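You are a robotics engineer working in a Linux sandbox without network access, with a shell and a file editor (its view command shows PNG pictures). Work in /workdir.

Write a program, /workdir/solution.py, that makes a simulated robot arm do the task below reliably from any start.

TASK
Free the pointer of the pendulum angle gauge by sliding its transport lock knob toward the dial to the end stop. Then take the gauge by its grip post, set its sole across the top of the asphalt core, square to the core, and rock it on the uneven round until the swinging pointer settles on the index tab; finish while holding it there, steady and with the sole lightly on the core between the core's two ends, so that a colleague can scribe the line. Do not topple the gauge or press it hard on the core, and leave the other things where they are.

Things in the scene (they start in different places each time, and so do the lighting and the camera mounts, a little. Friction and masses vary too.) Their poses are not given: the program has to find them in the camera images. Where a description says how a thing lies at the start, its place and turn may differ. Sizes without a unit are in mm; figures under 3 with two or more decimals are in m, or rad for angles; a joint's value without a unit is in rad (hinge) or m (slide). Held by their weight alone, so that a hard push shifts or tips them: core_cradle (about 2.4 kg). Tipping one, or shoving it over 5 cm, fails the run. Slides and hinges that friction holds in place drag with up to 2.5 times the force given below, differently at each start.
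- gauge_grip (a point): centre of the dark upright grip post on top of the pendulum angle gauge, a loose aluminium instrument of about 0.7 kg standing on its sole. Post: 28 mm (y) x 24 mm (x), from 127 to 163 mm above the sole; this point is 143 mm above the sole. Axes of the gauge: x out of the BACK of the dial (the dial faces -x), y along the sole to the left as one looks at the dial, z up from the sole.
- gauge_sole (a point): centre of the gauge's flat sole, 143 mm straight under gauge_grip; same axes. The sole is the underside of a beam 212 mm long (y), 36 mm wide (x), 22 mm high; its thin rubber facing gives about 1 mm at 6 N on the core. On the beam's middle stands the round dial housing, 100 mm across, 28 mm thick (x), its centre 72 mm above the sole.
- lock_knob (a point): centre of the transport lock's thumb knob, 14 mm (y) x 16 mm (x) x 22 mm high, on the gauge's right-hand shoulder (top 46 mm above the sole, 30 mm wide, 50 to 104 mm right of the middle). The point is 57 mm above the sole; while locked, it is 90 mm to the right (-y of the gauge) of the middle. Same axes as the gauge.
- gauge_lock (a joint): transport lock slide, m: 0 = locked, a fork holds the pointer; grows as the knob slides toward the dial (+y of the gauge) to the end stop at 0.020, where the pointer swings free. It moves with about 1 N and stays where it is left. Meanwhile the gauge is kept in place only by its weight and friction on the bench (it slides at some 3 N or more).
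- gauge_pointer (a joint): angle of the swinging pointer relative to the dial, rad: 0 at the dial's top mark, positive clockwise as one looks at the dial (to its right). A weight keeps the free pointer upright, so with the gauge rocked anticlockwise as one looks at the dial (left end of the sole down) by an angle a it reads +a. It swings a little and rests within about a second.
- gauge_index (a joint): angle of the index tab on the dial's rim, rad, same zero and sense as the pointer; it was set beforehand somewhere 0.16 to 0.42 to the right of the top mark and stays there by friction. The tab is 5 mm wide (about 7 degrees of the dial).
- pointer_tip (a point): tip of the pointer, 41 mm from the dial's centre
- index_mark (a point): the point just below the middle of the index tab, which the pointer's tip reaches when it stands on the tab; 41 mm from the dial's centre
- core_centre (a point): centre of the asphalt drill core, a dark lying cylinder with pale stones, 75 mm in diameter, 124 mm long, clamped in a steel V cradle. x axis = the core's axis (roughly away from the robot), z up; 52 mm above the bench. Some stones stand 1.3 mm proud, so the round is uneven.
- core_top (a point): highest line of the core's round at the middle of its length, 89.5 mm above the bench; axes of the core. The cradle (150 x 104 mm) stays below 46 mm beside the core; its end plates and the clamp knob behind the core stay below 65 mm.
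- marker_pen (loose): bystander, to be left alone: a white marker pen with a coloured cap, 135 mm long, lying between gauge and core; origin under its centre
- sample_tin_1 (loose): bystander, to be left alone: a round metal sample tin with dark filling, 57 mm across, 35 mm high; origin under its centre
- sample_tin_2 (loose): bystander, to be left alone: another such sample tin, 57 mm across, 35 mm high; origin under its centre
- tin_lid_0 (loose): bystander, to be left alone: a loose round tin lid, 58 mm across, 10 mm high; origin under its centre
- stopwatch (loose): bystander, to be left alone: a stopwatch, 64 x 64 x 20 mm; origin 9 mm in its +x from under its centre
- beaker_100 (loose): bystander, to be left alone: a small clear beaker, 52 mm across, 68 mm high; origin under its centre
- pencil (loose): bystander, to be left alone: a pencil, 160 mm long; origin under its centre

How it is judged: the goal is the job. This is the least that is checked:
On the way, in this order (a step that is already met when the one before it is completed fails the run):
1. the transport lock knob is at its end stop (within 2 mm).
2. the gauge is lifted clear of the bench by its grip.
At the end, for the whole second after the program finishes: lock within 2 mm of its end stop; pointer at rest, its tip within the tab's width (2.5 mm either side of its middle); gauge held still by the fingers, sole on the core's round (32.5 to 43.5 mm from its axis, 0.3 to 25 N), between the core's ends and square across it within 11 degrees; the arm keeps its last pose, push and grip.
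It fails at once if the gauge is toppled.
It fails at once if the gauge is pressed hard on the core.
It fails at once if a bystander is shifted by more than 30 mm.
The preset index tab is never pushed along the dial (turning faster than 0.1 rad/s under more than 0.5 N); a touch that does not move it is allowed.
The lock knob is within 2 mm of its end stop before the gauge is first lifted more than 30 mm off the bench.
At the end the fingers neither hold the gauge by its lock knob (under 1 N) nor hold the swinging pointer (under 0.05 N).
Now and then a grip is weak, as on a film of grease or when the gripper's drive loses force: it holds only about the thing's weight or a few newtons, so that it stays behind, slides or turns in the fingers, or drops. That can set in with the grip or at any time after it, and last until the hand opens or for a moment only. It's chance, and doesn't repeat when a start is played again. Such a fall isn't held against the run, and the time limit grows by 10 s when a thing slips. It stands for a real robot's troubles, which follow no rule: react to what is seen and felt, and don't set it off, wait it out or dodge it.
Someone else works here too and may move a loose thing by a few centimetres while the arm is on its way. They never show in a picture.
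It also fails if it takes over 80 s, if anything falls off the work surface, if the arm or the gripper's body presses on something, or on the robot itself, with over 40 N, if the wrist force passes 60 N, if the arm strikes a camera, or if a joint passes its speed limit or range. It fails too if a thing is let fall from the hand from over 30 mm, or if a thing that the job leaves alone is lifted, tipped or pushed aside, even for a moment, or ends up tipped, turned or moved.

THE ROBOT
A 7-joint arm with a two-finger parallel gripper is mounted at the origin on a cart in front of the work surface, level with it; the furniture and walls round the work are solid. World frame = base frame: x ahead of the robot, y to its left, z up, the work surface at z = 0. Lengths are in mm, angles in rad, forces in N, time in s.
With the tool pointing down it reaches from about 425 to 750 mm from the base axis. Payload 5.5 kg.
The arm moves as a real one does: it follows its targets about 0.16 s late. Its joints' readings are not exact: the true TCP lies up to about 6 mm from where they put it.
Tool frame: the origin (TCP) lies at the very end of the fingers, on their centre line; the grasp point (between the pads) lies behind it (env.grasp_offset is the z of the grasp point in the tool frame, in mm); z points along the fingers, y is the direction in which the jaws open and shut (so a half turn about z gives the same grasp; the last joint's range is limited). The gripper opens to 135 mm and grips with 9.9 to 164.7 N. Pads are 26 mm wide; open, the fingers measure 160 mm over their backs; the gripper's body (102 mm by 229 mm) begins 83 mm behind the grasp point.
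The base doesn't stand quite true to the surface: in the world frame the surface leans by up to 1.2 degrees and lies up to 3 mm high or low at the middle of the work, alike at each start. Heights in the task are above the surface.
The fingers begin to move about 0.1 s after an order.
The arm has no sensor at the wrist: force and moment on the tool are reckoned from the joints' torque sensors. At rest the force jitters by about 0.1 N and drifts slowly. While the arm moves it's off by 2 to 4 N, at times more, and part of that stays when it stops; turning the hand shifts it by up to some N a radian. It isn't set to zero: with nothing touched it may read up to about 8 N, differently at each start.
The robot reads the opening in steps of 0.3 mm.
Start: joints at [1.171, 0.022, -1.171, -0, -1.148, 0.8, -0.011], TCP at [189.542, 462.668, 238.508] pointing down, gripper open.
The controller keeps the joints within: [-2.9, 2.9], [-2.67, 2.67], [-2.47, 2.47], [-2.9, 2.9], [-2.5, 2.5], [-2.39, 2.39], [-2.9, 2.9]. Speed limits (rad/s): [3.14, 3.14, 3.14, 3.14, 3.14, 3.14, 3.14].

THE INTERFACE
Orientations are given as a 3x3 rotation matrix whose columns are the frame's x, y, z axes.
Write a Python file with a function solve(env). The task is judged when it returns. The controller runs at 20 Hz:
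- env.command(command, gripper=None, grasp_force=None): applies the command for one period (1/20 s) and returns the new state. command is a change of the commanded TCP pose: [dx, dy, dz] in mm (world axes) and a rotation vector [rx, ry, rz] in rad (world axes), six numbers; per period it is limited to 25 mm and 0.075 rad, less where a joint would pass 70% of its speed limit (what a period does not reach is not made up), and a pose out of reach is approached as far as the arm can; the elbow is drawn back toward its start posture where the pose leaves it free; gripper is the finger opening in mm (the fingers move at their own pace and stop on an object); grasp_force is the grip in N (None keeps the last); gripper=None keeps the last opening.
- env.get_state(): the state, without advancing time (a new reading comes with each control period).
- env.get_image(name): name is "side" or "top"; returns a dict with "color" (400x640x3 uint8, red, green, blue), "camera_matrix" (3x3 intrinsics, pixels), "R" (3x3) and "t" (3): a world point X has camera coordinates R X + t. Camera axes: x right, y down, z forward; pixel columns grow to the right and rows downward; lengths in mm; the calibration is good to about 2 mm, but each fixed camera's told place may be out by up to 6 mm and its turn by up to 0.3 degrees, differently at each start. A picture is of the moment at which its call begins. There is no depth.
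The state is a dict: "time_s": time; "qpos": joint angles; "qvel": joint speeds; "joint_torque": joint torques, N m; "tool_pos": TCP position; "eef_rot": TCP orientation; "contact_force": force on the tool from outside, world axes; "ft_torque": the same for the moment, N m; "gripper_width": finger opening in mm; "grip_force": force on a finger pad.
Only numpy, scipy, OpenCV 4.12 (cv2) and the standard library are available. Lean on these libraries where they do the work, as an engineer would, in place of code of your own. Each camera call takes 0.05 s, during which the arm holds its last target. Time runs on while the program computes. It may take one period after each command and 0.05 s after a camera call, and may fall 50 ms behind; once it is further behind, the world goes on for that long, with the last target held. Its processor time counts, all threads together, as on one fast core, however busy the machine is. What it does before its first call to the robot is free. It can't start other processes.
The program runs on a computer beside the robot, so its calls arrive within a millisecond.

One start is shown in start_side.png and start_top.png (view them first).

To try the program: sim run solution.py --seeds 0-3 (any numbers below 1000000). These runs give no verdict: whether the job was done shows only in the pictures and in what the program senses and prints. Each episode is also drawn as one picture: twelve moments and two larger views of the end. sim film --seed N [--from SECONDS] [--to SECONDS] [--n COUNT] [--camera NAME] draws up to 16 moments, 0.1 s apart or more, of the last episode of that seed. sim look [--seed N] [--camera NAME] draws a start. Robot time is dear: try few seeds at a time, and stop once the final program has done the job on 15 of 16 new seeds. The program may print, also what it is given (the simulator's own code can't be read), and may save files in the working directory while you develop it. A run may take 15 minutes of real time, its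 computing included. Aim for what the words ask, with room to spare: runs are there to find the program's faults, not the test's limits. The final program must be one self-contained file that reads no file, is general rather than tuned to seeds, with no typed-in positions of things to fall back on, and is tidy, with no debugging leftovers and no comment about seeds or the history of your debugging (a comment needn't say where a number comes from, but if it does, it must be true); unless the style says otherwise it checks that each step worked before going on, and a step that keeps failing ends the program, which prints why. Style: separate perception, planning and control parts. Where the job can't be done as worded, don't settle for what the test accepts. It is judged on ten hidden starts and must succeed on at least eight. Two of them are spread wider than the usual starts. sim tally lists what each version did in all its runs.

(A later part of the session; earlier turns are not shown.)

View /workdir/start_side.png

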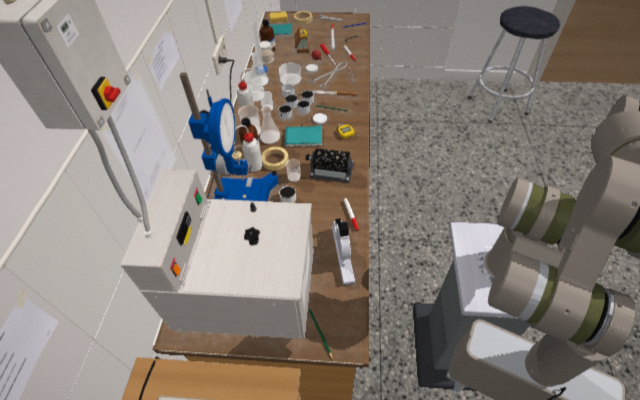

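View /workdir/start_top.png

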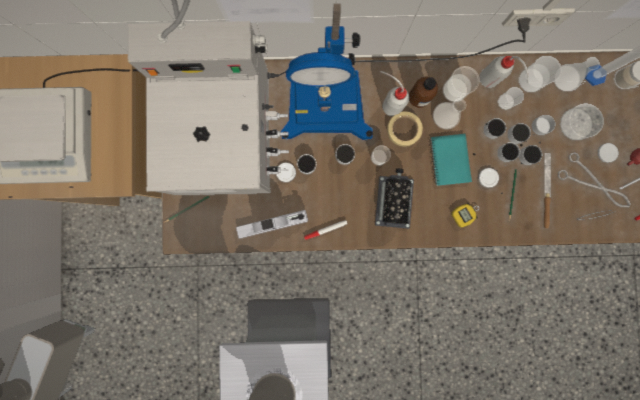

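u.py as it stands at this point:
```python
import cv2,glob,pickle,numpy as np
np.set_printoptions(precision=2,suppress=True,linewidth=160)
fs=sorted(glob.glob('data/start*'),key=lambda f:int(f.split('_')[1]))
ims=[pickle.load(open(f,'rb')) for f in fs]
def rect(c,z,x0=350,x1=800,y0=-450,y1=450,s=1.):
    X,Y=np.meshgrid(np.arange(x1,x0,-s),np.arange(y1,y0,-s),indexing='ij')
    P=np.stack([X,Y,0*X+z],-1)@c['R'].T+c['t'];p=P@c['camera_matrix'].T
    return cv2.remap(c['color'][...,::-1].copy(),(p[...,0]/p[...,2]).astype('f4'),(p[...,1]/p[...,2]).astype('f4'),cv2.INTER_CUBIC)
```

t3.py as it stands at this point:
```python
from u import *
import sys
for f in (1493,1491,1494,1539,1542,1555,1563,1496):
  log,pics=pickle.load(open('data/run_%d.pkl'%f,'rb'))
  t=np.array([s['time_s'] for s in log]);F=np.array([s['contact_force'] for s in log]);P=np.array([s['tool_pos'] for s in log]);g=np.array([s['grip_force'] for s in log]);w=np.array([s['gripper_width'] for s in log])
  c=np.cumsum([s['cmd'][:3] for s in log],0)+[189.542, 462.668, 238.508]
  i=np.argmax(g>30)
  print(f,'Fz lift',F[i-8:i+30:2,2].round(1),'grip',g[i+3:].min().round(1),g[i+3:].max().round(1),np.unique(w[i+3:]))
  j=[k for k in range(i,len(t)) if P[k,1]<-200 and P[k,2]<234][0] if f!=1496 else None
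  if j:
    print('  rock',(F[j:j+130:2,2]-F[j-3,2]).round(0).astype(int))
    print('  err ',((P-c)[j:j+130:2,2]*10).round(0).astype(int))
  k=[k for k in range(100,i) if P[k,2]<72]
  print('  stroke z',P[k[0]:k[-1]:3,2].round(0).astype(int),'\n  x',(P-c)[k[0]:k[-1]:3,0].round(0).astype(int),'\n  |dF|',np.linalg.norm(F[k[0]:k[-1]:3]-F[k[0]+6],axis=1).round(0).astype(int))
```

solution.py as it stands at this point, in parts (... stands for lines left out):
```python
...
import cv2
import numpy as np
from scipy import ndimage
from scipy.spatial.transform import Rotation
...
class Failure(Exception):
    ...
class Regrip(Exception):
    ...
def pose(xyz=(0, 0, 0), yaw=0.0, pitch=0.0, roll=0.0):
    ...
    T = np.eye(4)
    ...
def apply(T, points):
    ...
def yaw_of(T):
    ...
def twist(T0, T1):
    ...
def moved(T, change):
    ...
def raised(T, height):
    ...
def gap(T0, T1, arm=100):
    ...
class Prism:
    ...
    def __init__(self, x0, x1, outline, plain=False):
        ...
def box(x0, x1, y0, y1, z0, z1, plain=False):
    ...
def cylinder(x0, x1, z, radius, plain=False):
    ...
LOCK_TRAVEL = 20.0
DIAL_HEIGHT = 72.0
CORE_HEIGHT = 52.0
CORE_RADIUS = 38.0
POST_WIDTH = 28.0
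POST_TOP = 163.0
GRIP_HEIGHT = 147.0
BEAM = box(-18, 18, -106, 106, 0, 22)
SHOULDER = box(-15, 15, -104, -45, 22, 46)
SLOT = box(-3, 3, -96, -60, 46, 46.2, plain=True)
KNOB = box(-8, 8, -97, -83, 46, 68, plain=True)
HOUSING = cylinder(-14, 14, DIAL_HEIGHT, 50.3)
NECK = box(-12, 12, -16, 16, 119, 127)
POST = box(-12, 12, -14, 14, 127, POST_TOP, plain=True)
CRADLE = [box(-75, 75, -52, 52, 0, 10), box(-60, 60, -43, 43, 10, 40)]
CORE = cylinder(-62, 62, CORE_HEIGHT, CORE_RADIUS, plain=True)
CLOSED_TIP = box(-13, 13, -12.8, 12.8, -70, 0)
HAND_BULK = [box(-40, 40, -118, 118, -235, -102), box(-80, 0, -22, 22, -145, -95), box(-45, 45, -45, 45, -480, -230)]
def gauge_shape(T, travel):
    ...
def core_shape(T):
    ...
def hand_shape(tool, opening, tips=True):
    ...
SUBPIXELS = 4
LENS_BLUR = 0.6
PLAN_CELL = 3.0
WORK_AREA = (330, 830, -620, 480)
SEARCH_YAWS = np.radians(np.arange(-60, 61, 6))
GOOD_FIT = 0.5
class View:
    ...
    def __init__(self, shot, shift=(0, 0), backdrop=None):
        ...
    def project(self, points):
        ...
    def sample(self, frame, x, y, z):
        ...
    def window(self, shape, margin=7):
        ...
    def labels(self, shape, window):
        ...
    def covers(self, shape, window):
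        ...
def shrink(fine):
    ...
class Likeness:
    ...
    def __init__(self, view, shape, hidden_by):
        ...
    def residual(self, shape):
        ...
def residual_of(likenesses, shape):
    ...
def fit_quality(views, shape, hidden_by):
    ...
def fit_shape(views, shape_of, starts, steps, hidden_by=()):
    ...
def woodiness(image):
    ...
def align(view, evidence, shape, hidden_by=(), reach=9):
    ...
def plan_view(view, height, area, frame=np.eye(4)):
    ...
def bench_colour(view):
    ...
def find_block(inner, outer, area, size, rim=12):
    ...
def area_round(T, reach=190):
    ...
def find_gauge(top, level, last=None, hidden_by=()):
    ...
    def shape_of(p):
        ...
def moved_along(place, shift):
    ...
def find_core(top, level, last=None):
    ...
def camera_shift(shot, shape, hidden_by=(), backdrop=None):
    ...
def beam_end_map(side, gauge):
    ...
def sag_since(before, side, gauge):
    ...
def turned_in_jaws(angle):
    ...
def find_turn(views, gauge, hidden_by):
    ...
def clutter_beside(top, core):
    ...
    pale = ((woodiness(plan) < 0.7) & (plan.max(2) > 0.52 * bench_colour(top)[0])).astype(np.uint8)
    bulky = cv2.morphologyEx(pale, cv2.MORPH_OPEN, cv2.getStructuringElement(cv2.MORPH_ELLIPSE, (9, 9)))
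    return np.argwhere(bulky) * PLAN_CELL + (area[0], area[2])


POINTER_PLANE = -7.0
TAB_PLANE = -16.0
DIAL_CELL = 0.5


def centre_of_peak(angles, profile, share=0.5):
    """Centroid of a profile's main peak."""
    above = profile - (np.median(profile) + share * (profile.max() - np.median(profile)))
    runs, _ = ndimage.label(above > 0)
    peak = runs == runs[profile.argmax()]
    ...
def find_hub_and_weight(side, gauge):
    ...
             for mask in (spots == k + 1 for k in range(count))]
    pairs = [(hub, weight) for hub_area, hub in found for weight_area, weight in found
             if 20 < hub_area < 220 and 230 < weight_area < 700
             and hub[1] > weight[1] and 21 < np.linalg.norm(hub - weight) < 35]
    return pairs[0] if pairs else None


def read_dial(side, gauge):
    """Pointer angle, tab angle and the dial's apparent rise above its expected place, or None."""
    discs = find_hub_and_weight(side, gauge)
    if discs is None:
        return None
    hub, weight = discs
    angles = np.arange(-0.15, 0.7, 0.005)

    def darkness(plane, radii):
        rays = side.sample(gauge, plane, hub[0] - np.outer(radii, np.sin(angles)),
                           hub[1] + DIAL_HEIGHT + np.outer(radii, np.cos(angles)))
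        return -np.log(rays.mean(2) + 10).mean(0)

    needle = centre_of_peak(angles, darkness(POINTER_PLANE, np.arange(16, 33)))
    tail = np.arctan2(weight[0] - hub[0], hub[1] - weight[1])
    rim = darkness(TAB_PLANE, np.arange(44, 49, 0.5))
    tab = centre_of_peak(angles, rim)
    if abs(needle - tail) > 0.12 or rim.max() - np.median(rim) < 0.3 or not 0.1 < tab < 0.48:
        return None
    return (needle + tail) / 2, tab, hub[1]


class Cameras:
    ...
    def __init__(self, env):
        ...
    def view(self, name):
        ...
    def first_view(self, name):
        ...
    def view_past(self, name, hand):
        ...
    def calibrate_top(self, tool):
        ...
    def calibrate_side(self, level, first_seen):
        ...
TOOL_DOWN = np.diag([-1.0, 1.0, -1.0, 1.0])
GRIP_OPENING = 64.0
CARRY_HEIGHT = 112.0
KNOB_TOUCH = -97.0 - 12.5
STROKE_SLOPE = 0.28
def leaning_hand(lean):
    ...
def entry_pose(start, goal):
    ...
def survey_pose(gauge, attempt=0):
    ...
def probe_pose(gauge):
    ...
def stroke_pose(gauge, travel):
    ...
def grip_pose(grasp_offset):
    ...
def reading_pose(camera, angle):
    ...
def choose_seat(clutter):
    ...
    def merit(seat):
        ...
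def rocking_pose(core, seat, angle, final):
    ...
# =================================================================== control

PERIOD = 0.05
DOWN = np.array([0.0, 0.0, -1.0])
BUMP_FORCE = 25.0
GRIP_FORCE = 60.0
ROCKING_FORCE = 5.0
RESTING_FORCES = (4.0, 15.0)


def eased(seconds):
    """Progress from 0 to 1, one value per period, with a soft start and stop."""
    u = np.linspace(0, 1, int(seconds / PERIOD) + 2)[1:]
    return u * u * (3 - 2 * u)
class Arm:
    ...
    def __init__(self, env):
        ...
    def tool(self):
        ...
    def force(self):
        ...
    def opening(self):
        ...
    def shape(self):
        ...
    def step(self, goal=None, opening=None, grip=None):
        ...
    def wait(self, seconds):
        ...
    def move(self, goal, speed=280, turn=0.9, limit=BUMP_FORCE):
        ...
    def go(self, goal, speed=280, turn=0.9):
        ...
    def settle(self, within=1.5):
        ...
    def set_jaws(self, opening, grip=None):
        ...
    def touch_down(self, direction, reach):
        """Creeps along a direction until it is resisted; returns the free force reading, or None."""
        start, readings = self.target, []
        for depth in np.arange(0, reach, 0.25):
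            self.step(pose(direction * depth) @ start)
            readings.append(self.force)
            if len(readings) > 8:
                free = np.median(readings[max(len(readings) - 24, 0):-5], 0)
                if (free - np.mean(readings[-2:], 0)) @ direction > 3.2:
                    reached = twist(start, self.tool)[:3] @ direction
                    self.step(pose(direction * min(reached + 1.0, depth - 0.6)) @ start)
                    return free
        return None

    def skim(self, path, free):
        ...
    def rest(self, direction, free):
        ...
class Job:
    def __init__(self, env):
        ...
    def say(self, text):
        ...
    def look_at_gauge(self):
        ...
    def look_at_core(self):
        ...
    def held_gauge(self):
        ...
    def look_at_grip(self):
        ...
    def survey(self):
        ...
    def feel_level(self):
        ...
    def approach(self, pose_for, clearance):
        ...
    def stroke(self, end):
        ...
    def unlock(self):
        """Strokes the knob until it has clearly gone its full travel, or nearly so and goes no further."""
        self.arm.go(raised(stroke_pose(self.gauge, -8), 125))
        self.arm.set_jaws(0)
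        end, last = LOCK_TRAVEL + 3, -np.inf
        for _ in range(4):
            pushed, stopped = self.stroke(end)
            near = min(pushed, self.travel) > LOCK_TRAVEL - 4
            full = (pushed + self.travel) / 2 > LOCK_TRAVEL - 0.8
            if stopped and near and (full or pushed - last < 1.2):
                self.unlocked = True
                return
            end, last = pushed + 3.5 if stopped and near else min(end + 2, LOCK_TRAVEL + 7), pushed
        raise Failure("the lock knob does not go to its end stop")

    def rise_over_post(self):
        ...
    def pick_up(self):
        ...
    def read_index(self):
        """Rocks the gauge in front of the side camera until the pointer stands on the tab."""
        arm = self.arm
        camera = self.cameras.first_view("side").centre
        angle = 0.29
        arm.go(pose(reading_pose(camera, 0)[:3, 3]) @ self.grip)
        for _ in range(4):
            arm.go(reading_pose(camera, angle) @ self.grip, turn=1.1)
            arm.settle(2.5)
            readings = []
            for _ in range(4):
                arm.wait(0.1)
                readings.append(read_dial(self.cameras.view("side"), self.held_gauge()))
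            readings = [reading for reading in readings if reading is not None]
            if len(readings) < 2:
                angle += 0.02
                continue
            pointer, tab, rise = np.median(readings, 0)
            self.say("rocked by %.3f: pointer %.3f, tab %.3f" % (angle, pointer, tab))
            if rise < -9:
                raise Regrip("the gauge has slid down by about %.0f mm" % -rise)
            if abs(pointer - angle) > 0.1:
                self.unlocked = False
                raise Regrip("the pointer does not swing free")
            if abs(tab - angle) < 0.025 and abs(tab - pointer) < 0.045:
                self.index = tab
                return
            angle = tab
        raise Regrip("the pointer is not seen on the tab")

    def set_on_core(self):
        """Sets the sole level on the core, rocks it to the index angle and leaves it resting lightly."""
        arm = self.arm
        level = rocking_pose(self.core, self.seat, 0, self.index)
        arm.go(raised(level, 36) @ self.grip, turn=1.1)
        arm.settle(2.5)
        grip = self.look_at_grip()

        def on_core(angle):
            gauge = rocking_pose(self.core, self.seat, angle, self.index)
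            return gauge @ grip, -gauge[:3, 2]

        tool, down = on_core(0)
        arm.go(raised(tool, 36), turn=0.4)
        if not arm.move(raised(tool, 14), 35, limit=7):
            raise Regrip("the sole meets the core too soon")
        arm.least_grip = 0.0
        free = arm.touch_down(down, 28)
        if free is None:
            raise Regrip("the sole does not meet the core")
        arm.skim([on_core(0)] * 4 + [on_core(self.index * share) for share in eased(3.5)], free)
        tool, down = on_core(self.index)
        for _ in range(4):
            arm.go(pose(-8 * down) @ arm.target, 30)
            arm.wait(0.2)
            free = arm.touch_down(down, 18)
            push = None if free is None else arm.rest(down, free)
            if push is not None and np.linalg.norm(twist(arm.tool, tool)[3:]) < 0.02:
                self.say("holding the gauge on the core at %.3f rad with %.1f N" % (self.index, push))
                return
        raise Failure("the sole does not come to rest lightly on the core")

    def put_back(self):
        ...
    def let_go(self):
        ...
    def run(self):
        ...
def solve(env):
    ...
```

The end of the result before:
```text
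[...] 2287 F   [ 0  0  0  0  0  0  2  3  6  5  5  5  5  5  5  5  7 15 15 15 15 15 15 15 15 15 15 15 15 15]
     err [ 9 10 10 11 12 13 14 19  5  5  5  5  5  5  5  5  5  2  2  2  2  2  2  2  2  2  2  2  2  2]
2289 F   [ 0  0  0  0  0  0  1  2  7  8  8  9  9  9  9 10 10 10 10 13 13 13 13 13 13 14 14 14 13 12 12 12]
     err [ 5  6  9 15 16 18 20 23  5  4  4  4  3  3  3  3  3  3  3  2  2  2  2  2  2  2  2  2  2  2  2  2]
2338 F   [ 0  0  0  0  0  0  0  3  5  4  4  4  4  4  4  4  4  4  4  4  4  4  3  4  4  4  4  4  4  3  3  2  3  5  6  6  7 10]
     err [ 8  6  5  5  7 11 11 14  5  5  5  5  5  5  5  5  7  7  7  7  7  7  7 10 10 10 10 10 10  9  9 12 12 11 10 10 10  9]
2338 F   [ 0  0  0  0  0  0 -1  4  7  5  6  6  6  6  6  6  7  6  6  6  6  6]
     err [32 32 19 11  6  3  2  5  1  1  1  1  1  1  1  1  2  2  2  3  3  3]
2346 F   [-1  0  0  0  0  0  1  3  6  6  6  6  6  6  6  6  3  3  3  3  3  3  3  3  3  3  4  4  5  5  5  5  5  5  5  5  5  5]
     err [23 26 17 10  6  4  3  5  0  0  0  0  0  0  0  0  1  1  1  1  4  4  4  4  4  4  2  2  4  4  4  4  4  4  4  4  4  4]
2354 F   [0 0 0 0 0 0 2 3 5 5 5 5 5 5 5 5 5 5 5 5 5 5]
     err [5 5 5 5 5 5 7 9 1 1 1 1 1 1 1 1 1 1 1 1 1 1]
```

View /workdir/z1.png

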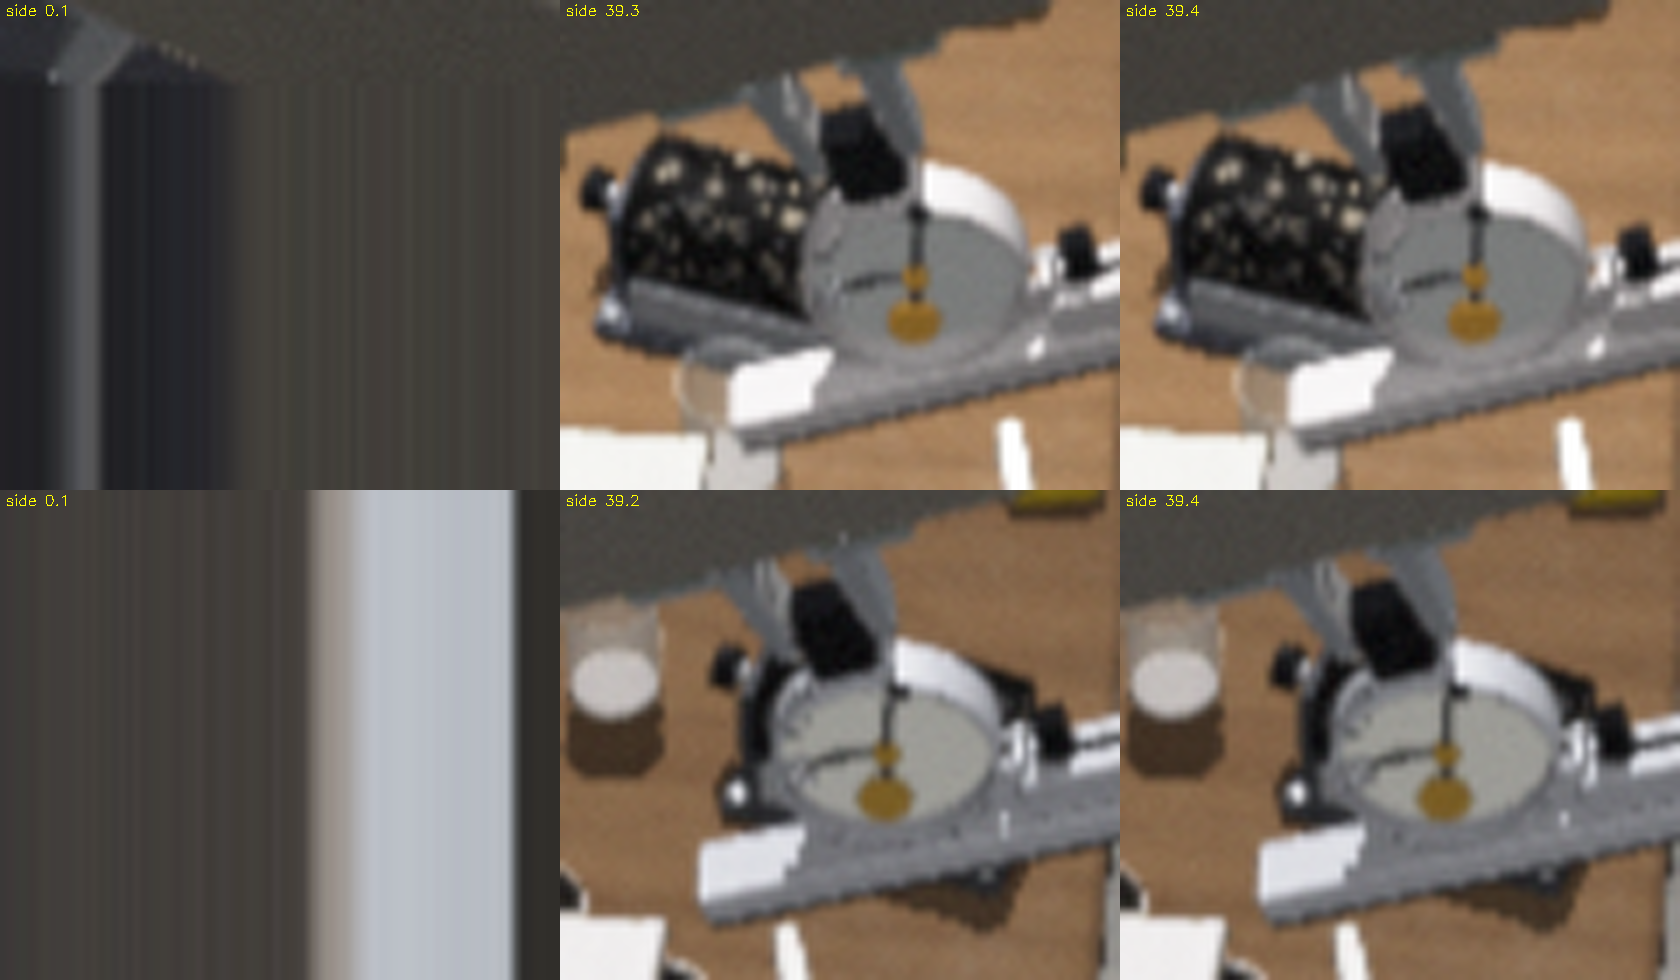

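```bash
cd /workdir; python3 - <<'E'
s=open('solution.py').read()
def sub(a,b):
    global s
    assert s.count(a)==1,a
    s=s.replace(a,b)
def rep(a,b,new):
    global s
    i=s.index(a); j=s.index(b,i) if b else len(s); s=s[:i]+new+s[j:]
sub("DIAL_CELL = 0.5\n","WEIGHT_ARM = 27.2\nDIAL_CELL = 0.5\n")
sub('''def read_dial(side, gauge):
    """Pointer angle, tab angle and the dial's apparent rise above its expected place, or None."""
    discs = find_hub_and_weight(side, gauge)
    if discs is None:
        return None
    hub, weight = discs
''','''def find_dial(side, gauge):
    """Pose of the held gauge and its brass discs; their foreshortening tells a turn in the jaws."""
    found = []
    for turn in (0.0, -0.1, -0.2, -0.3, 0.1):
        turned = gauge @ turned_in_jaws(turn)
        discs = find_hub_and_weight(side, turned)
        if discs is not None:
            found.append((abs(np.linalg.norm(discs[0] - discs[1]) - WEIGHT_ARM), turned, *discs))
            if found[-1][0] < 1.0:
                break
    return min(found, key=lambda entry: entry[0])[1:] if found else None


def read_dial(side, expected):
    """Pointer angle, tab angle and the dial's apparent rise above its expected place, or None."""
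    dial = find_dial(side, expected)
    if dial is None:
        return None
    gauge, hub, weight = dial
''')
sub("RESTING_FORCES = (4.0, 15.0)","RESTING_FORCES = (5.0, 16.0)")
sub("@ direction > 3.2:","@ direction > 3.8:")
sub('''            if len(readings) < 2:
                angle += 0.02
                continue
''','''            if len(readings) < 2:
                if attempt > 0:
                    raise Regrip("the dial cannot be read")
                angle += 0.04
                continue
''')
sub('''        for _ in range(4):
            arm.go(reading_pose''','''        for attempt in range(4):
            arm.go(reading_pose''')
open('solution.py','w').write(s)
E
python3 - <<'E'
from u import *
import solution as S,time
def tool(s):
    T=np.eye(4);T[:3,:3]=s['eef_rot'];T[:3,3]=s['tool_pos'];return T
for f in (2286,2346,2338,2354,2287):
    log,pics=pickle.load(open('data/run_%d.pkl'%f,'rb'));sh=pickle.load(open('data/run_%d.pkl.j'%f,'rb'))[0]
    G=lambda p:tool(p[1])@np.linalg.inv(S.grip_pose(-11.5))
    P=[p for p in pics[2:] if p[0]=='side' and abs(S.yaw_of(G(p)))>1];t=time.time()
    r=np.array([S.read_dial(S.View(p[2],sh['side']),G(p)) or (np.nan,)*3 for p in P]);print(f,(time.time()-t)/len(P))
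    print(np.c_[[-np.arctan2(G(p)[2,1],G(p)[2,2])*100 for p in P],r*[100,100,1]].T.round(1))
E
```

```text
2286 0.009557217359542847
[[ 28.9  28.9  28.9  28.8  31.   31.   31.   31.   33.   33.   33.   32.9  35.   35.   35.   35.   28.9  28.9  28.9  28.8  31.8  31.8  31.8  31.7]
 [ 28.5  27.6  27.6  27.7  32.   30.1  30.3  30.3  31.2  31.8  31.6  31.4  34.1  33.8  34.9  34.4  28.   28.2  28.7  29.1  32.1  32.3  31.6  31.6]
 [ 31.7  32.2  32.8  33.5  32.8  32.4  31.9  31.6  30.5  31.9  31.9  32.1  31.6  31.5  32.6  32.6  31.8  31.8  32.   31.6  31.7  32.2  32.5  32.3]
 [ -7.2  -7.7  -7.4  -6.9  -6.7  -6.8  -7.1  -7.2 -15.   -6.9  -7.4  -7.4  -7.2  -7.3  -7.2  -6.7  -0.3  -0.5  -0.6  -0.6  -0.3  -0.4  -0.3  -0.3]]
2346 0.007126758495966594
[[28.9 28.9 28.9 28.8 31.  31.  31.  31.  33.  33.  33.  32.9 35.  35.  35.  34.9 28.9 28.9 28.9 28.8 38.5 38.5 38.4 38.4]
 [27.1 27.  27.2 27.2 31.1 29.8 29.2 28.6 31.8 31.6 31.9 32.3 33.9 33.6 33.1 32.3 27.4 27.2 27.8 27.7 36.9 37.6 38.1 38.4]
 [38.9 38.8 39.7 39.7 39.8 38.6 38.7 38.4 39.2 39.1 38.8 38.7 39.5 39.5 38.7 39.1 38.6 38.  38.6 39.1 39.7 38.4 39.  38.6]
 [ 0.9  1.5  1.2  1.3  1.6  1.6  1.4  1.2  1.4  0.9  0.8  0.7  1.1  1.   1.2  1.   6.2  6.5  6.3  6.2  6.3  6.   5.8  6.3]]
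2338 0.003844916820526123
[[28.9 28.9 28.8 28.8 17.9 17.8 17.8 17.8]
 [27.8 27.5 28.3 28.6 17.4 17.3 17.2 17.5]
 [17.5 16.6 18.  17.9 16.5 16.  15.8 15.8]
 [ 2.   2.3  2.1  2.   2.1  2.2  2.1  2.2]]
2354 0.004005461931228638
[[28.9 28.9 28.9 28.8 41.6 41.5 41.4 41.4]
 [28.1 28.2 27.7 27.5 42.1 40.5 40.3 40.7]
 [42.3 42.3 40.8 41.  42.1 41.5 41.5 41.4]
 [ 1.8  1.7  1.8  1.4  1.8  1.7  1.5  1.5]]
2287 0.004106730222702026
[[28.9 28.9 28.9 28.8 16.1 15.9 15.9 15.9]
 [28.2 28.2 28.5 28.3 15.3 15.  14.8 14.4]
 [15.9 16.9 15.7 15.6 16.4 15.8 16.1 16.6]
 [ 4.8  4.6  4.6  4.6  4.6  4.4  4.4  4.5]]
```

```bash
cd /workdir; sed -i 's/arm.move(raised(tool, 14), 35, limit=7)/arm.move(raised(tool, 16), 35, limit=7)/; s/free = arm.touch_down(down, 28)/free = arm.touch_down(down, 30)/' solution.py; rm data/run_1*; cat solution.py dev.py > r.py; sim run r.py --seeds 32-39 | grep -v "drawn\|printed\|shift"; cat solution.py
```

```text
seed 32: ran (61.94 s, 1.89 s of it while the program computed)
  peaks (forces smoothed over 0.04 s; joint_speed as a share of its limit): {'wrist_N': 7.54, 'joint_speed': 0.69}
     22.4 s  knob seen at 19.5 mm, pushed to 19.3 mm; the gauge gave way by 0.0 mm
     30.6 s  knob seen at 19.7 mm, pushed to 19.7 mm; the gauge gave way by 1.4 mm
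     43.7 s  rocked by 0.290: pointer 0.285, tab 0.288
     59.4 s  holding the gauge on the core at 0.288 rad with 11.5 N
       gauge [523.49  76.27  -3.18] -0.38 core [ 569.78 -333.92] -0.26 along (0, 0) after -0.2..0.1
       qmax 2.34 rise [1.6 1.4 1.3 1.3]
       touches 2 h 3.7 peak 10.1
       data/run_2518.pkl
seed 33: ran (51.28 s, 1.48 s of it while the program computed)
  peaks (forces smoothed over 0.04 s; joint_speed as a share of its limit): {'wrist_N': 8.78, 'joint_speed': 0.49}; upsets: ['angle_gauge was moved 18 mm at 5.5 s']
     19.6 s  knob seen at 23.1 mm, pushed to 19.8 mm; the gauge gave way by 3.5 mm
     30.8 s  rocked by 0.290: pointer 0.287, tab 0.222
     32.0 s  rocked by 0.222: pointer 0.219, tab 0.216
     48.7 s  holding the gauge on the core at 0.216 rad with 13.0 N
       gauge [496.29 150.95  -2.8 ] 0.02 core [ 539.32 -342.13] -0.10 along (0, 0) after -0.1..0.1
       qmax 2.32 rise [-0.4 -0.6 -0.9 -1.  -0.4 -0.5 -0.2 -0.8]
       touches 2 h 4.9 peak 9.2
       data/run_2517.pkl
seed 34: ran (51.0 s, 1.3 s of it while the program computed)
  peaks (forces smoothed over 0.04 s; joint_speed as a share of its limit): {'wrist_N': 7.91, 'joint_speed': 0.46}
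     20.0 s  knob seen at 20.3 mm, pushed to 20.8 mm; the gauge gave way by 2.5 mm
     30.8 s  rocked by 0.290: pointer 0.281, tab 0.300
     48.5 s  holding the gauge on the core at 0.300 rad with 13.0 N
       gauge [464.03 106.52  -2.01] 0.00 core [ 581.7  -252.05] 0.10 along (0, 0) after -0.1..0.2
       qmax 2.38 rise [3.4 3.7 3.6 3.6]
       touches 2 h 3.5 peak 12.5
       data/run_2522.pkl
seed 35: ran (64.89 s, 2.09 s of it while the program computed)
  peaks (forces smoothed over 0.04 s; joint_speed as a share of its limit): {'wrist_N': 11.4, 'joint_speed': 0.49}; upsets: ['angle_gauge was moved 22 mm at 3.1 s']
     19.9 s  knob seen at 8.9 mm, pushed to 9.0 mm; the gauge gave way by 14.4 mm
     26.7 s  knob seen at 14.4 mm, pushed to 14.6 mm; the gauge gave way by 10.7 mm
     33.6 s  knob seen at 19.0 mm, pushed to 20.2 mm; the gauge gave way by 7.1 mm
     44.1 s  rocked by 0.290: pointer 0.284, tab 0.371
     45.3 s  rocked by 0.371: pointer 0.371, tab 0.377
     62.3 s  holding the gauge on the core at 0.377 rad with 14.2 N
       gauge [532.3   36.15  -1.54] -0.12 core [ 539.14 -361.57] 0.11 along (0, 0) after 0.1..2.2
       qmax 2.27 rise [3.7 3.6 3.4 3.6 2.9 3.6 3.7 3.2]
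       touches 2 h 4.3 peak 12.0
       data/run_2520.pkl
seed 36: stopped at 80.00 s: out of time (80.0 s, 2.88 s of it while the program computed)
  peaks (forces smoothed over 0.04 s; joint_speed as a share of its limit): {'wrist_N': 13.27, 'joint_speed': 0.69}
     22.6 s  knob seen at 16.1 mm, pushed to 17.1 mm; the gauge gave way by 3.2 mm
     30.5 s  knob seen at 17.3 mm, pushed to 17.8 mm; the gauge gave way by 0.0 mm
     38.7 s  knob seen at 19.7 mm, pushed to 19.9 mm; the gauge gave way by -0.0 mm
     46.9 s  knob seen at 21.3 mm, pushed to 20.9 mm; the gauge gave way by 0.9 mm
     58.8 s  rocked by 0.290: pointer 0.282, tab 0.225
     60.7 s  rocked by 0.225: pointer 0.225, tab 0.220
       data/run_2549.pkl
seed 37: ran (48.31 s, 1.26 s of it while the program computed)
  peaks (forces smoothed over 0.04 s; joint_speed as a share of its limit): {'wrist_N': 8.05, 'joint_speed': 0.4}
     19.1 s  knob seen at 21.2 mm, pushed to 20.5 mm; the gauge gave way by 2.7 mm
     29.5 s  rocked by 0.290: pointer 0.289, tab 0.206
     30.8 s  rocked by 0.206: pointer 0.201, tab 0.215
     45.8 s  holding the gauge on the core at 0.215 rad with 9.0 N
       gauge [484.14   1.17  -0.41] 0.07 core [ 605.98 -327.36] -0.36 along (0, 0) after -0.1..0.2
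       qmax 2.27 rise [4.6 4.4 4.4 4.4 4.6 4.5 4.7 4.7]
       touches 2 h 1.9 peak 6.8
       data/run_2557.pkl
seed 38: ran (48.29 s, 1.24 s of it while the program computed)
  peaks (forces smoothed over 0.04 s; joint_speed as a share of its limit): {'wrist_N': 8.43, 'joint_speed': 0.55}; upsets: ['angle_gauge was moved 34 mm at 3.0 s']
     19.5 s  knob seen at 20.6 mm, pushed to 21.9 mm; the gauge gave way by 1.3 mm
     29.7 s  rocked by 0.290: pointer 0.284, tab 0.270
     45.8 s  holding the gauge on the core at 0.270 rad with 14.7 N
       gauge [476.42  14.5   -1.34] -0.15 core [ 596.94 -395.45] -0.12 along (-22, 0) after -0.2..0.1
       qmax 2.36 rise [4.  3.8 3.4 3.3]
       touches 2 h 3.3 peak 14.4
       data/run_2565.pkl
seed 39: ran (51.72 s, 1.32 s of it while the program computed)
  peaks (forces smoothed over 0.04 s; joint_speed as a share of its limit): {'wrist_N': 8.69, 'joint_speed': 0.54}
     19.3 s  knob seen at 20.0 mm, pushed to 21.1 mm; the gauge gave way by 2.4 mm
     30.1 s  rocked by 0.290: pointer 0.270, tab 0.396
     31.4 s  rocked by 0.396: pointer 0.388, tab 0.391
     49.2 s  holding the gauge on the core at 0.391 rad with 7.9 N
       gauge [537.79 104.89  -2.99] -0.14 core [ 586.5  -251.71] -0.27 along (0, 0) after 0.4..5.3
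       qmax 2.28 rise [1.  1.1 0.9 0.6 1.  0.9 0.8 0.7]
       touches 2 h 4.1 peak 8.1
       data/run_2573.pkl
8 run
"""Unlock a pendulum angle gauge, read its index tab, and hold it on an asphalt core at that angle.

Neither camera sees the dial where the gauge stands or where it ends up, so the arm shows it to
the side camera on the way. Lengths are in mm, angles in rad, forces in N; poses are 4x4 matrices.
"""
import cv2
import numpy as np
from scipy import ndimage
from scipy.spatial.transform import Rotation

cv2.setNumThreads(1)


class Failure(Exception):
    """A step cannot be completed."""


class Regrip(Exception):
    """The gauge has to be put down, if it is still in the hand, and taken anew."""


# ================================================================== geometry

def pose(xyz=(0, 0, 0), yaw=0.0, pitch=0.0, roll=0.0):
    """Transform that turns about z, then the new y, then the new x."""
    T = np.eye(4)
    T[:3, :3] = Rotation.from_euler("ZYX", [yaw, pitch, roll]).as_matrix()
    T[:3, 3] = xyz
    return T


def apply(T, points):
    return np.asarray(points, float) @ T[:3, :3].T + T[:3, 3]


def yaw_of(T):
    return np.arctan2(-T[0, 1], T[1, 1])


def twist(T0, T1):
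    """Translation and rotation vector, in world axes, that take T0 to T1."""
    return np.r_[T1[:3, 3] - T0[:3, 3], Rotation.from_matrix(T1[:3, :3] @ T0[:3, :3].T).as_rotvec()]


def moved(T, change):
    out = T.copy()
    out[:3, 3] += change[:3]
    out[:3, :3] = Rotation.from_rotvec(change[3:]).as_matrix() @ T[:3, :3]
    return out


def raised(T, height):
    return pose((0, 0, height)) @ T


def gap(T0, T1, arm=100):
    """Distance between two poses, with turns counted at the end of a lever arm."""
    change = twist(T0, T1)
    return np.linalg.norm(np.r_[change[:3], arm * change[3:]])


class Prism:
    """Convex solid: a counter-clockwise (y, z) outline drawn out along x.

    Each face gets its own colour when fitted to a picture, unless the solid is plain."""

    def __init__(self, x0, x1, outline, plain=False):
        outline = np.asarray(outline, float)
        n = len(outline)
        self.vertices = np.vstack([np.c_[np.full(n, x), outline] for x in (x0, x1)])
        self.faces = [np.arange(n), np.arange(n, 2 * n)]
        self.faces += [np.array([i, (i + 1) % n, n + (i + 1) % n, n + i]) for i in range(n)]
        edge = np.roll(outline, -1, 0) - outline
        self.normals = np.vstack([[-1, 0, 0], [1, 0, 0], np.c_[np.zeros(n), edge[:, 1], -edge[:, 0]]])
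        self.anchors = self.vertices[[face[0] for face in self.faces]]
        self.plain = plain


def box(x0, x1, y0, y1, z0, z1, plain=False):
    return Prism(x0, x1, [(y0, z0), (y1, z0), (y1, z1), (y0, z1)], plain)


def cylinder(x0, x1, z, radius, plain=False):
    a = np.linspace(0, 2 * np.pi, 20, endpoint=False)
    return Prism(x0, x1, np.c_[radius * np.cos(a), z + radius * np.sin(a)], plain)


LOCK_TRAVEL = 20.0
DIAL_HEIGHT = 72.0
CORE_HEIGHT = 52.0
CORE_RADIUS = 38.0
POST_WIDTH = 28.0
POST_TOP = 163.0
GRIP_HEIGHT = 147.0

BEAM = box(-18, 18, -106, 106, 0, 22)
SHOULDER = box(-15, 15, -104, -45, 22, 46)
SLOT = box(-3, 3, -96, -60, 46, 46.2, plain=True)
KNOB = box(-8, 8, -97, -83, 46, 68, plain=True)
HOUSING = cylinder(-14, 14, DIAL_HEIGHT, 50.3)
NECK = box(-12, 12, -16, 16, 119, 127)
POST = box(-12, 12, -14, 14, 127, POST_TOP, plain=True)
CRADLE = [box(-75, 75, -52, 52, 0, 10), box(-60, 60, -43, 43, 10, 40)]
CORE = cylinder(-62, 62, CORE_HEIGHT, CORE_RADIUS, plain=True)
CLOSED_TIP = box(-13, 13, -12.8, 12.8, -70, 0)
HAND_BULK = [box(-40, 40, -118, 118, -235, -102), box(-80, 0, -22, 22, -145, -95), box(-45, 45, -45, 45, -480, -230)]


# A shape is a list of (solid, pose), later solids covering earlier ones.

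def gauge_shape(T, travel):
    return [(BEAM, T), (SHOULDER, T), (SLOT, T), (KNOB, T @ pose((0, travel, 0))),
            (HOUSING, T), (NECK, T), (POST, T)]


def core_shape(T):
    return [(part, T) for part in CRADLE + [CORE]]


def hand_shape(tool, opening, tips=True):
    """A generous outline of the hand, for masking what it hides."""
    half = opening / 2
    carriers = box(-35, 35, -half - 48, half + 48, -105, -80)
    finger_end = 1 if tips else -60
    fingers = [box(-14, 14, y, y + 15, -85, finger_end) for y in (half - 1, -half - 14)]
    return [(part, tool) for part in HAND_BULK + [carriers] + fingers]


# ================================================================ perception

SUBPIXELS = 4
LENS_BLUR = 0.6
PLAN_CELL = 3.0
WORK_AREA = (330, 830, -620, 480)
SEARCH_YAWS = np.radians(np.arange(-60, 61, 6))
GOOD_FIT = 0.5


class View:
    """One picture with its calibration.

    shift corrects the calibration, in pixels; backdrop is a picture without the thing looked for."""

    def __init__(self, shot, shift=(0, 0), backdrop=None):
        self.image = shot["color"].astype(np.float32)
        self.backdrop = backdrop
        self.K = np.array(shot["camera_matrix"], float)
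        self.K[:2, 2] += shift
        self.R, self.t = np.asarray(shot["R"]), np.asarray(shot["t"])
        self.centre = -self.R.T @ self.t

    def project(self, points):
        p = (points @ self.R.T + self.t) @ self.K.T
        return p[..., :2] / p[..., 2:]

    def sample(self, frame, x, y, z):
        """Colours at a 2-D array of points given in a frame."""
        uv = self.project(apply(frame, np.dstack(np.broadcast_arrays(x, y, z)))).astype(np.float32)
        return cv2.remap(self.image, uv, None, cv2.INTER_LINEAR, borderMode=cv2.BORDER_REPLICATE)

    def window(self, shape, margin=7):
        uv = np.vstack([self.project(apply(T, solid.vertices)) for solid, T in shape])
        size = np.array(self.image.shape[1::-1])
        low = np.clip(np.floor(uv.min(0)) - margin, 0, size - 2)
        return low.astype(int), np.clip(np.ceil(uv.max(0)) + margin, low + 2, size).astype(int)

    def labels(self, shape, window):
        """Supersampled picture of a shape's face numbers (0 = background), and their count."""
        low, high = window
        canvas = np.zeros((high - low)[::-1] * SUBPIXELS, np.uint8)
        first = 1
        for solid, T in shape:
            uv = (self.project(apply(T, solid.vertices)) - low + 0.5) * SUBPIXELS - 0.5
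            uv = np.round(uv * 16).astype(np.int32)
            eye = (self.centre - T[:3, 3]) @ T[:3, :3]
            for i in np.flatnonzero(((eye - solid.anchors) * solid.normals).sum(1) > 0):
                cv2.fillConvexPoly(canvas, uv[solid.faces[i]], first + (0 if solid.plain else int(i)), shift=4)
            first += 1 if solid.plain else len(solid.faces)
        return canvas, first

    def covers(self, shape, window):
        return shrink((self.labels(shape, window)[0] > 0).astype(np.float32))


def shrink(fine):
    coarse = cv2.resize(fine, None, fx=1 / SUBPIXELS, fy=1 / SUBPIXELS, interpolation=cv2.INTER_AREA)
    return cv2.GaussianBlur(coarse, (5, 5), LENS_BLUR)


class Likeness:
    """Compares a drawn shape with a picture, from which it takes face colours and background."""

    def __init__(self, view, shape, hidden_by):
        self.view, self.window = view, view.window(shape)
        low, high = self.window
        self.seen = view.image[low[1]:high[1], low[0]:high[0]]
        h, w = self.seen.shape[:2]
        labels, count = view.labels(shape, self.window)
        pixel = (np.arange(h * SUBPIXELS) // SUBPIXELS * w)[:, None] + np.arange(w * SUBPIXELS) // SUBPIXELS
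        share = np.bincount((pixel * count + labels).ravel(), minlength=h * w * count)
        share = cv2.GaussianBlur(share.reshape(h, w, count).astype(np.float32) / SUBPIXELS ** 2, (5, 5), LENS_BLUR)
        cover = 1 - share[..., 0]
        free = view.covers(hidden_by, self.window) < 0.05
        outside = ((cover < 0.02) & free).astype(np.float32)
        behind = np.ones_like(self.seen)
        if view.backdrop is not None:
            behind += view.backdrop[low[1]:high[1], low[0]:high[0]]
        self.background = behind * (cv2.GaussianBlur(self.seen * outside[..., None], (0, 0), 2.0)
                                    / (cv2.GaussianBlur(behind * outside[..., None], (0, 0), 2.0) + 1e-9))
        self.used = (cv2.dilate(cover, np.ones((3, 3))) > 0.02) & free
        A = share[self.used][:, 1:]
        b = (self.seen - share[..., :1] * self.background)[self.used]
        mean = A.T @ self.seen[self.used] / (A.sum(0)[:, None] + 1e-6)
        colours = np.linalg.solve(A.T @ A + 0.5 * np.eye(count - 1), A.T @ b + 0.5 * mean)
        self.palette = np.zeros((256, 1, 4), np.float32)
        self.palette[0, 0, 3] = 1
        self.palette[1:count, 0, :3] = np.clip(colours, 0, 255)
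        self.contrast = self.seen[self.used].var(0).sum() * self.used.sum() if self.used.any() else 0.0

    def residual(self, shape):
        labels = self.view.labels(shape, self.window)[0]
        drawn = shrink(cv2.LUT(cv2.merge([labels] * 4), self.palette))
        return (drawn[..., :3] + drawn[..., 3:] * self.background - self.seen)[self.used].ravel()


def residual_of(likenesses, shape):
    return np.concatenate([likeness.residual(shape) for likeness in likenesses])


def fit_quality(views, shape, hidden_by):
    """Share of the pictures' contrast that a shape explains."""
    likenesses = [Likeness(view, shape, hidden_by) for view in views]
    r = residual_of(likenesses, shape)
    return 1 - (r @ r + 1) / (sum(likeness.contrast for likeness in likenesses) + 1)


def fit_shape(views, shape_of, starts, steps, hidden_by=()):
    """Robust Gauss-Newton fit of shape_of(parameters), from the likeliest start, and its quality.

    steps are the parameters' difference steps, each worth about a millimetre; 0 holds one fixed."""
< truncated lines 321-725 >
... was cut short."""
        start, rest = self.target, self.force
        change = twist(start, goal)
        seconds = 1.5 * max(np.linalg.norm(change[:3]) / speed, np.linalg.norm(change[3:]) / turn) + 0.2
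        for share in eased(seconds):
            self.step(moved(start, change * share))
            if np.linalg.norm(self.force - rest) > limit:
                self.step(self.tool)
                return False
        return True

    def go(self, goal, speed=280, turn=0.9):
        if not self.move(goal, speed, turn):
            raise Failure("the hand met an obstacle")

    def settle(self, within=1.5):
        """Gives the joints, which stick a little, time to bring the tool to its target."""
        goal = self.target
        for _ in range(2):
            for _ in range(20):
                self.step()
                if gap(self.tool, goal) < within and np.abs(self.state["qvel"]).max() < 0.03:
                    return
            if gap(self.tool, goal) < 6:
                return
            self.target = self.tool
            self.go(goal, 60, 0.3)
        raise Failure("the arm cannot reach a pose")

    def set_jaws(self, opening, grip=None):
        """Returns once the fingers have come to rest."""
        self.step(opening=opening, grip=grip)
        self.wait(0.2)
        for _ in range(40):
            before = self.opening
            self.wait(0.1)
            if abs(self.opening - before) < 0.2:
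                return

    def touch_down(self, direction, reach):
        """Creeps along a direction until it is resisted; returns the free force reading, or None."""
        start, readings = self.target, []
        for depth in np.arange(0, reach, 0.25):
            self.step(pose(direction * depth) @ start)
            readings.append(self.force)
            if len(readings) > 8:
                free = np.median(readings[max(len(readings) - 24, 0):-5], 0)
                if (free - np.mean(readings[-2:], 0)) @ direction > 3.8:
                    reached = twist(start, self.tool)[:3] @ direction
                    self.step(pose(direction * min(reached + 1.0, depth - 0.6)) @ start)
                    return free
        return None

    def skim(self, path, free):
        """Follows (pose, direction) pairs, yielding along the direction to keep a light push.

        It eases off at first, because the joints do not all start to move at the same moment."""
        depth = twist(path[0][0], self.target)[:3] @ path[0][1]
        for i, (goal, direction) in enumerate(path):
            excess = (free - self.force) @ direction - ROCKING_FORCE
            depth -= 0.25 if i < 10 else 0.015 * excess + 0.03 * max(excess - 6, 0)
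            self.step(pose(direction * depth) @ goal)

    def rest(self, direction, free):
        """Waits for the push to stay light and steady by itself and returns it, or None.

        The target is only ever nudged onward: reversing against sticking joints makes the force jump."""
        pushes = []
        for _ in range(round(6 / PERIOD)):
            self.step()
            pushes.append((free - self.force) @ direction)
            last = np.array(pushes[-26:])
            if len(last) >= 14 and last[-4:].min() > RESTING_FORCES[1]:
                return None
            if len(last) >= 14 and last[-8:].mean() < RESTING_FORCES[0] + 0.5 and last[-1] < last[-8] + 0.6:
                self.step(pose(direction * 0.25) @ self.target)
                pushes.clear()
            elif len(last) == 26 and last.min() > RESTING_FORCES[0] and np.ptp(last) < 2.5:
                return last[-4:].mean()
        return None


# =================================================================== the job

class Job:
    def __init__(self, env):
        self.arm = Arm(env)
        self.cameras = Cameras(env)
        self.grip = grip_pose(env.grasp_offset)
        first = self.cameras.first_view("top")
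        self.level = 0.0
        self.gauge, self.travel = find_gauge(first, self.level)
        self.core = find_core(first, self.level)
        self.seat = None
        self.unlocked = False
        self.index = None

    def say(self, text):
        print("%5.1f s  %s" % (self.arm.state["time_s"], text))

    def look_at_gauge(self):
        """Finds the standing gauge afresh and returns how far it is from where it was."""
        last = self.gauge
        self.gauge, self.travel = find_gauge(self.cameras.view("top"), self.level, last, self.arm.shape)
        return gap(last, self.gauge)

    def look_at_core(self):
        top = self.cameras.view_past("top", self.arm.shape)
        self.core = find_core(top, self.level, self.core)
        self.seat = choose_seat(clutter_beside(top, self.core))

    def held_gauge(self):
        """Where the gauge is if it has not slipped."""
        return self.arm.tool @ np.linalg.inv(self.grip)

    def look_at_grip(self):
        """The tool in the frame of the held gauge, allowing for any turn between the jaws."""
        views = [self.cameras.view("top"), self.cameras.view("side")]
        turn = find_turn(views, self.held_gauge(), self.arm.shape)
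        if abs(turn) < 0.1:
            return self.grip
        self.say("the gauge has turned in the jaws by %.2f rad" % turn)
        return turned_in_jaws(-turn) @ self.grip

    def survey(self):
        """Ties the cameras to the hand and feels for the height of the gauge, and so of the bench."""
        arm, first_seen = self.arm, self.gauge
        arm.step(opening=0)
        arm.go(entry_pose(arm.tool, survey_pose(first_seen)), 400)
        for attempt in range(3):
            arm.go(survey_pose(first_seen, attempt), 300)
            arm.settle()
            if self.cameras.calibrate_top(arm.tool):
                break
        else:
            raise Failure("the fingertips are not to be made out")
        self.look_at_gauge()
        self.feel_level()
        self.cameras.calibrate_side(self.level, first_seen)

    def feel_level(self):
        arm = self.arm
        for _ in range(3):
            self.approach(lambda gauge: raised(probe_pose(gauge), 11), 18)
            touched = arm.touch_down(DOWN, 22) is not None
            level = arm.tool[2, 3] - probe_pose(self.gauge)[2, 3]
            arm.go(raised(probe_pose(self.gauge), 30), 150)
            if touched:
                self.level = level
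                self.gauge = raised(self.gauge, level)
                return
        raise Failure("the fingers do not meet the top of the post")

    def approach(self, pose_for, clearance):
        """Comes down to pose_for(gauge), starting over whenever the gauge is seen to have moved."""
        arm = self.arm
        for _ in range(5):
            arm.go(raised(pose_for(self.gauge), clearance), turn=0.6)
            arm.settle(2.5)
            if self.look_at_gauge() > 6:
                continue
            aimed_at = self.gauge
            if arm.move(pose_for(aimed_at), 80, limit=9):
                arm.settle()
                if self.look_at_gauge() < 8:
                    self.gauge = aimed_at
                    return
            arm.move(raised(arm.target, clearance), 150, limit=np.inf)
        raise Failure("the hand cannot get down to the gauge")

    def stroke(self, end):
        """One push of the knob toward the given travel.

        Returns the travel that the fingers' advance implies, and whether something beyond the
        knob's own drag was met: a rise in force, or the whole gauge giving way."""
        arm = self.arm
        self.approach(lambda gauge: stroke_pose(gauge, -8), 45)
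        before = self.gauge
        blocked = not arm.move(stroke_pose(before, end), 22, limit=11)
        arm.wait(0.3)
        reached = apply(np.linalg.inv(before), arm.tool[:3, 3])[1] - KNOB_TOUCH
        arm.go(pose(-30 * before[:3, 1]) @ raised(arm.target, 20), 100)
        arm.go(raised(arm.target, 35), 150)
        arm.wait(0.2)
        self.look_at_gauge()
        gave = apply(np.linalg.inv(before), self.gauge[:3, 3])[1]
        self.say("knob seen at %.1f mm, pushed to %.1f mm; the gauge gave way by %.1f mm"
                 % (self.travel, reached - gave, gave))
        return reached - gave, blocked or gave > 0.7

    def unlock(self):
        """Strokes the knob until it has clearly gone its full travel, or nearly so and goes no further."""
        self.arm.go(raised(stroke_pose(self.gauge, -8), 125))
        self.arm.set_jaws(0)
        end, last = LOCK_TRAVEL + 3, -np.inf
        for _ in range(4):
            pushed, stopped = self.stroke(end)
            near = min(pushed, self.travel) > LOCK_TRAVEL - 4
            full = (pushed + self.travel) / 2 > LOCK_TRAVEL - 0.8
            if stopped and near and (full or pushed - last < 1.2):
                self.unlocked = True
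                return
            end, last = pushed + 3.5 if stopped and near else min(end + 2, LOCK_TRAVEL + 7), pushed
        raise Failure("the lock knob does not go to its end stop")

    def rise_over_post(self):
        height = max(self.level + GRIP_HEIGHT + 55 - self.arm.target[2, 3], 0)
        self.arm.go(raised(self.arm.target, height))

    def pick_up(self):
        arm = self.arm
        self.rise_over_post()
        arm.step(opening=GRIP_OPENING)
        self.approach(lambda gauge: gauge @ self.grip, 60)
        self.look_at_core()
        arm.set_jaws(0, GRIP_FORCE)
        if abs(arm.opening - POST_WIDTH) > 3:
            raise Regrip("the fingers did not close on the post")
        arm.holding, arm.least_grip = True, 0.93 * GRIP_FORCE
        standing = beam_end_map(self.cameras.view("side"), self.held_gauge())
        arm.go(raised(arm.target, 14), 60)
        arm.wait(0.15)
        sag = sag_since(standing, self.cameras.view("side"), self.held_gauge())
        if sag > 5.5:
            raise Regrip("the gauge stayed %.0f mm behind" % sag)
        arm.go(raised(self.gauge, CARRY_HEIGHT) @ self.grip, 200)

    def read_index(self):
        """Rocks the gauge in front of the side camera until the pointer stands on the tab."""
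        arm = self.arm
        camera = self.cameras.first_view("side").centre
        angle = 0.29
        arm.go(pose(reading_pose(camera, 0)[:3, 3]) @ self.grip)
        for attempt in range(4):
            arm.go(reading_pose(camera, angle) @ self.grip, turn=1.1)
            arm.settle(2.5)
            readings = []
            for _ in range(4):
                arm.wait(0.1)
                readings.append(read_dial(self.cameras.view("side"), self.held_gauge()))
            readings = [reading for reading in readings if reading is not None]
            if len(readings) < 2:
                if attempt > 0:
                    raise Regrip("the dial cannot be read")
                angle += 0.04
                continue
            pointer, tab, rise = np.median(readings, 0)
            self.say("rocked by %.3f: pointer %.3f, tab %.3f" % (angle, pointer, tab))
            if rise < -9:
                raise Regrip("the gauge has slid down by about %.0f mm" % -rise)
            if abs(pointer - angle) > 0.1:
                self.unlocked = False
                raise Regrip("the pointer does not swing free")
            if abs(tab - angle) < 0.025 and abs(tab - pointer) < 0.045:
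                self.index = tab
                return
            angle = tab
        raise Regrip("the pointer is not seen on the tab")

    def set_on_core(self):
        """Sets the sole level on the core, rocks it to the index angle and leaves it resting lightly."""
        arm = self.arm
        level = rocking_pose(self.core, self.seat, 0, self.index)
        arm.go(raised(level, 36) @ self.grip, turn=1.1)
        arm.settle(2.5)
        grip = self.look_at_grip()

        def on_core(angle):
            gauge = rocking_pose(self.core, self.seat, angle, self.index)
            return gauge @ grip, -gauge[:3, 2]

        tool, down = on_core(0)
        arm.go(raised(tool, 36), turn=0.4)
        if not arm.move(raised(tool, 16), 35, limit=7):
            raise Regrip("the sole meets the core too soon")
        arm.least_grip = 0.0
        free = arm.touch_down(down, 30)
        if free is None:
            raise Regrip("the sole does not meet the core")
        arm.skim([on_core(0)] * 4 + [on_core(self.index * share) for share in eased(3.5)], free)
        tool, down = on_core(self.index)
        for _ in range(4):
            arm.go(pose(-8 * down) @ arm.target, 30)
            arm.wait(0.2)
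            free = arm.touch_down(down, 18)
            push = None if free is None else arm.rest(down, free)
            if push is not None and np.linalg.norm(twist(arm.tool, tool)[3:]) < 0.02:
                self.say("holding the gauge on the core at %.3f rad with %.1f N" % (self.index, push))
                return
        raise Failure("the sole does not come to rest lightly on the core")

    def put_back(self):
        """Stands the gauge where it was taken from."""
        arm, grip = self.arm, self.grip
        home = self.gauge @ grip
        if np.linalg.norm(twist(arm.target, home)[:2]) > 10:
            spot = self.held_gauge()[:3, 3]
            spot[2] = max(spot[2], self.level + CARRY_HEIGHT + 20)
            arm.go(raised(arm.target, spot[2] - self.held_gauge()[2, 3]), 100)
            arm.go(pose(spot, yaw_of(self.gauge)) @ grip)
            arm.go(raised(home, CARRY_HEIGHT + 10), 220)
        if arm.target[2, 3] > home[2, 3] + 40:
            arm.go(raised(home, 40), 150)
            arm.wait(0.2)
            grip = self.look_at_grip()
            arm.go(raised(self.gauge @ grip, 40), turn=0.4)
        arm.wait(0.2)
        arm.move(raised(self.gauge @ grip, -2), 30, limit=8)

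    def let_go(self):
        """Frees the hand after a bad grip and finds the gauge again."""
        arm = self.arm
        arm.least_grip = 0.0
        try:
            if arm.holding:
                self.put_back()
        except Regrip as reason:
            self.say(reason)
        arm.holding = False
        arm.set_jaws(GRIP_OPENING)
        self.rise_over_post()
        if gap(arm.target, raised(self.gauge @ self.grip, 55)) > 120:
            arm.go(raised(arm.target, 40))
            arm.go(pose((380, self.gauge[1, 3], 270)) @ leaning_hand(20))
            self.gauge, self.travel = find_gauge(self.cameras.view("top"), self.level, None, arm.shape)
        self.look_at_gauge()

    def run(self):
        self.survey()
        for _ in range(4):
            try:
                if not self.unlocked:
                    self.unlock()
                self.pick_up()
                if self.index is None:
                    self.read_index()
                self.set_on_core()
                return
            except Regrip as reason:
                self.say(reason)
                self.let_go()
        raise Failure("the gauge cannot be brought to the core in a sound grip")


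def solve(env):
    try:
        Job(env).run()
    except Failure as reason:
        print("Stopped:", reason)
```

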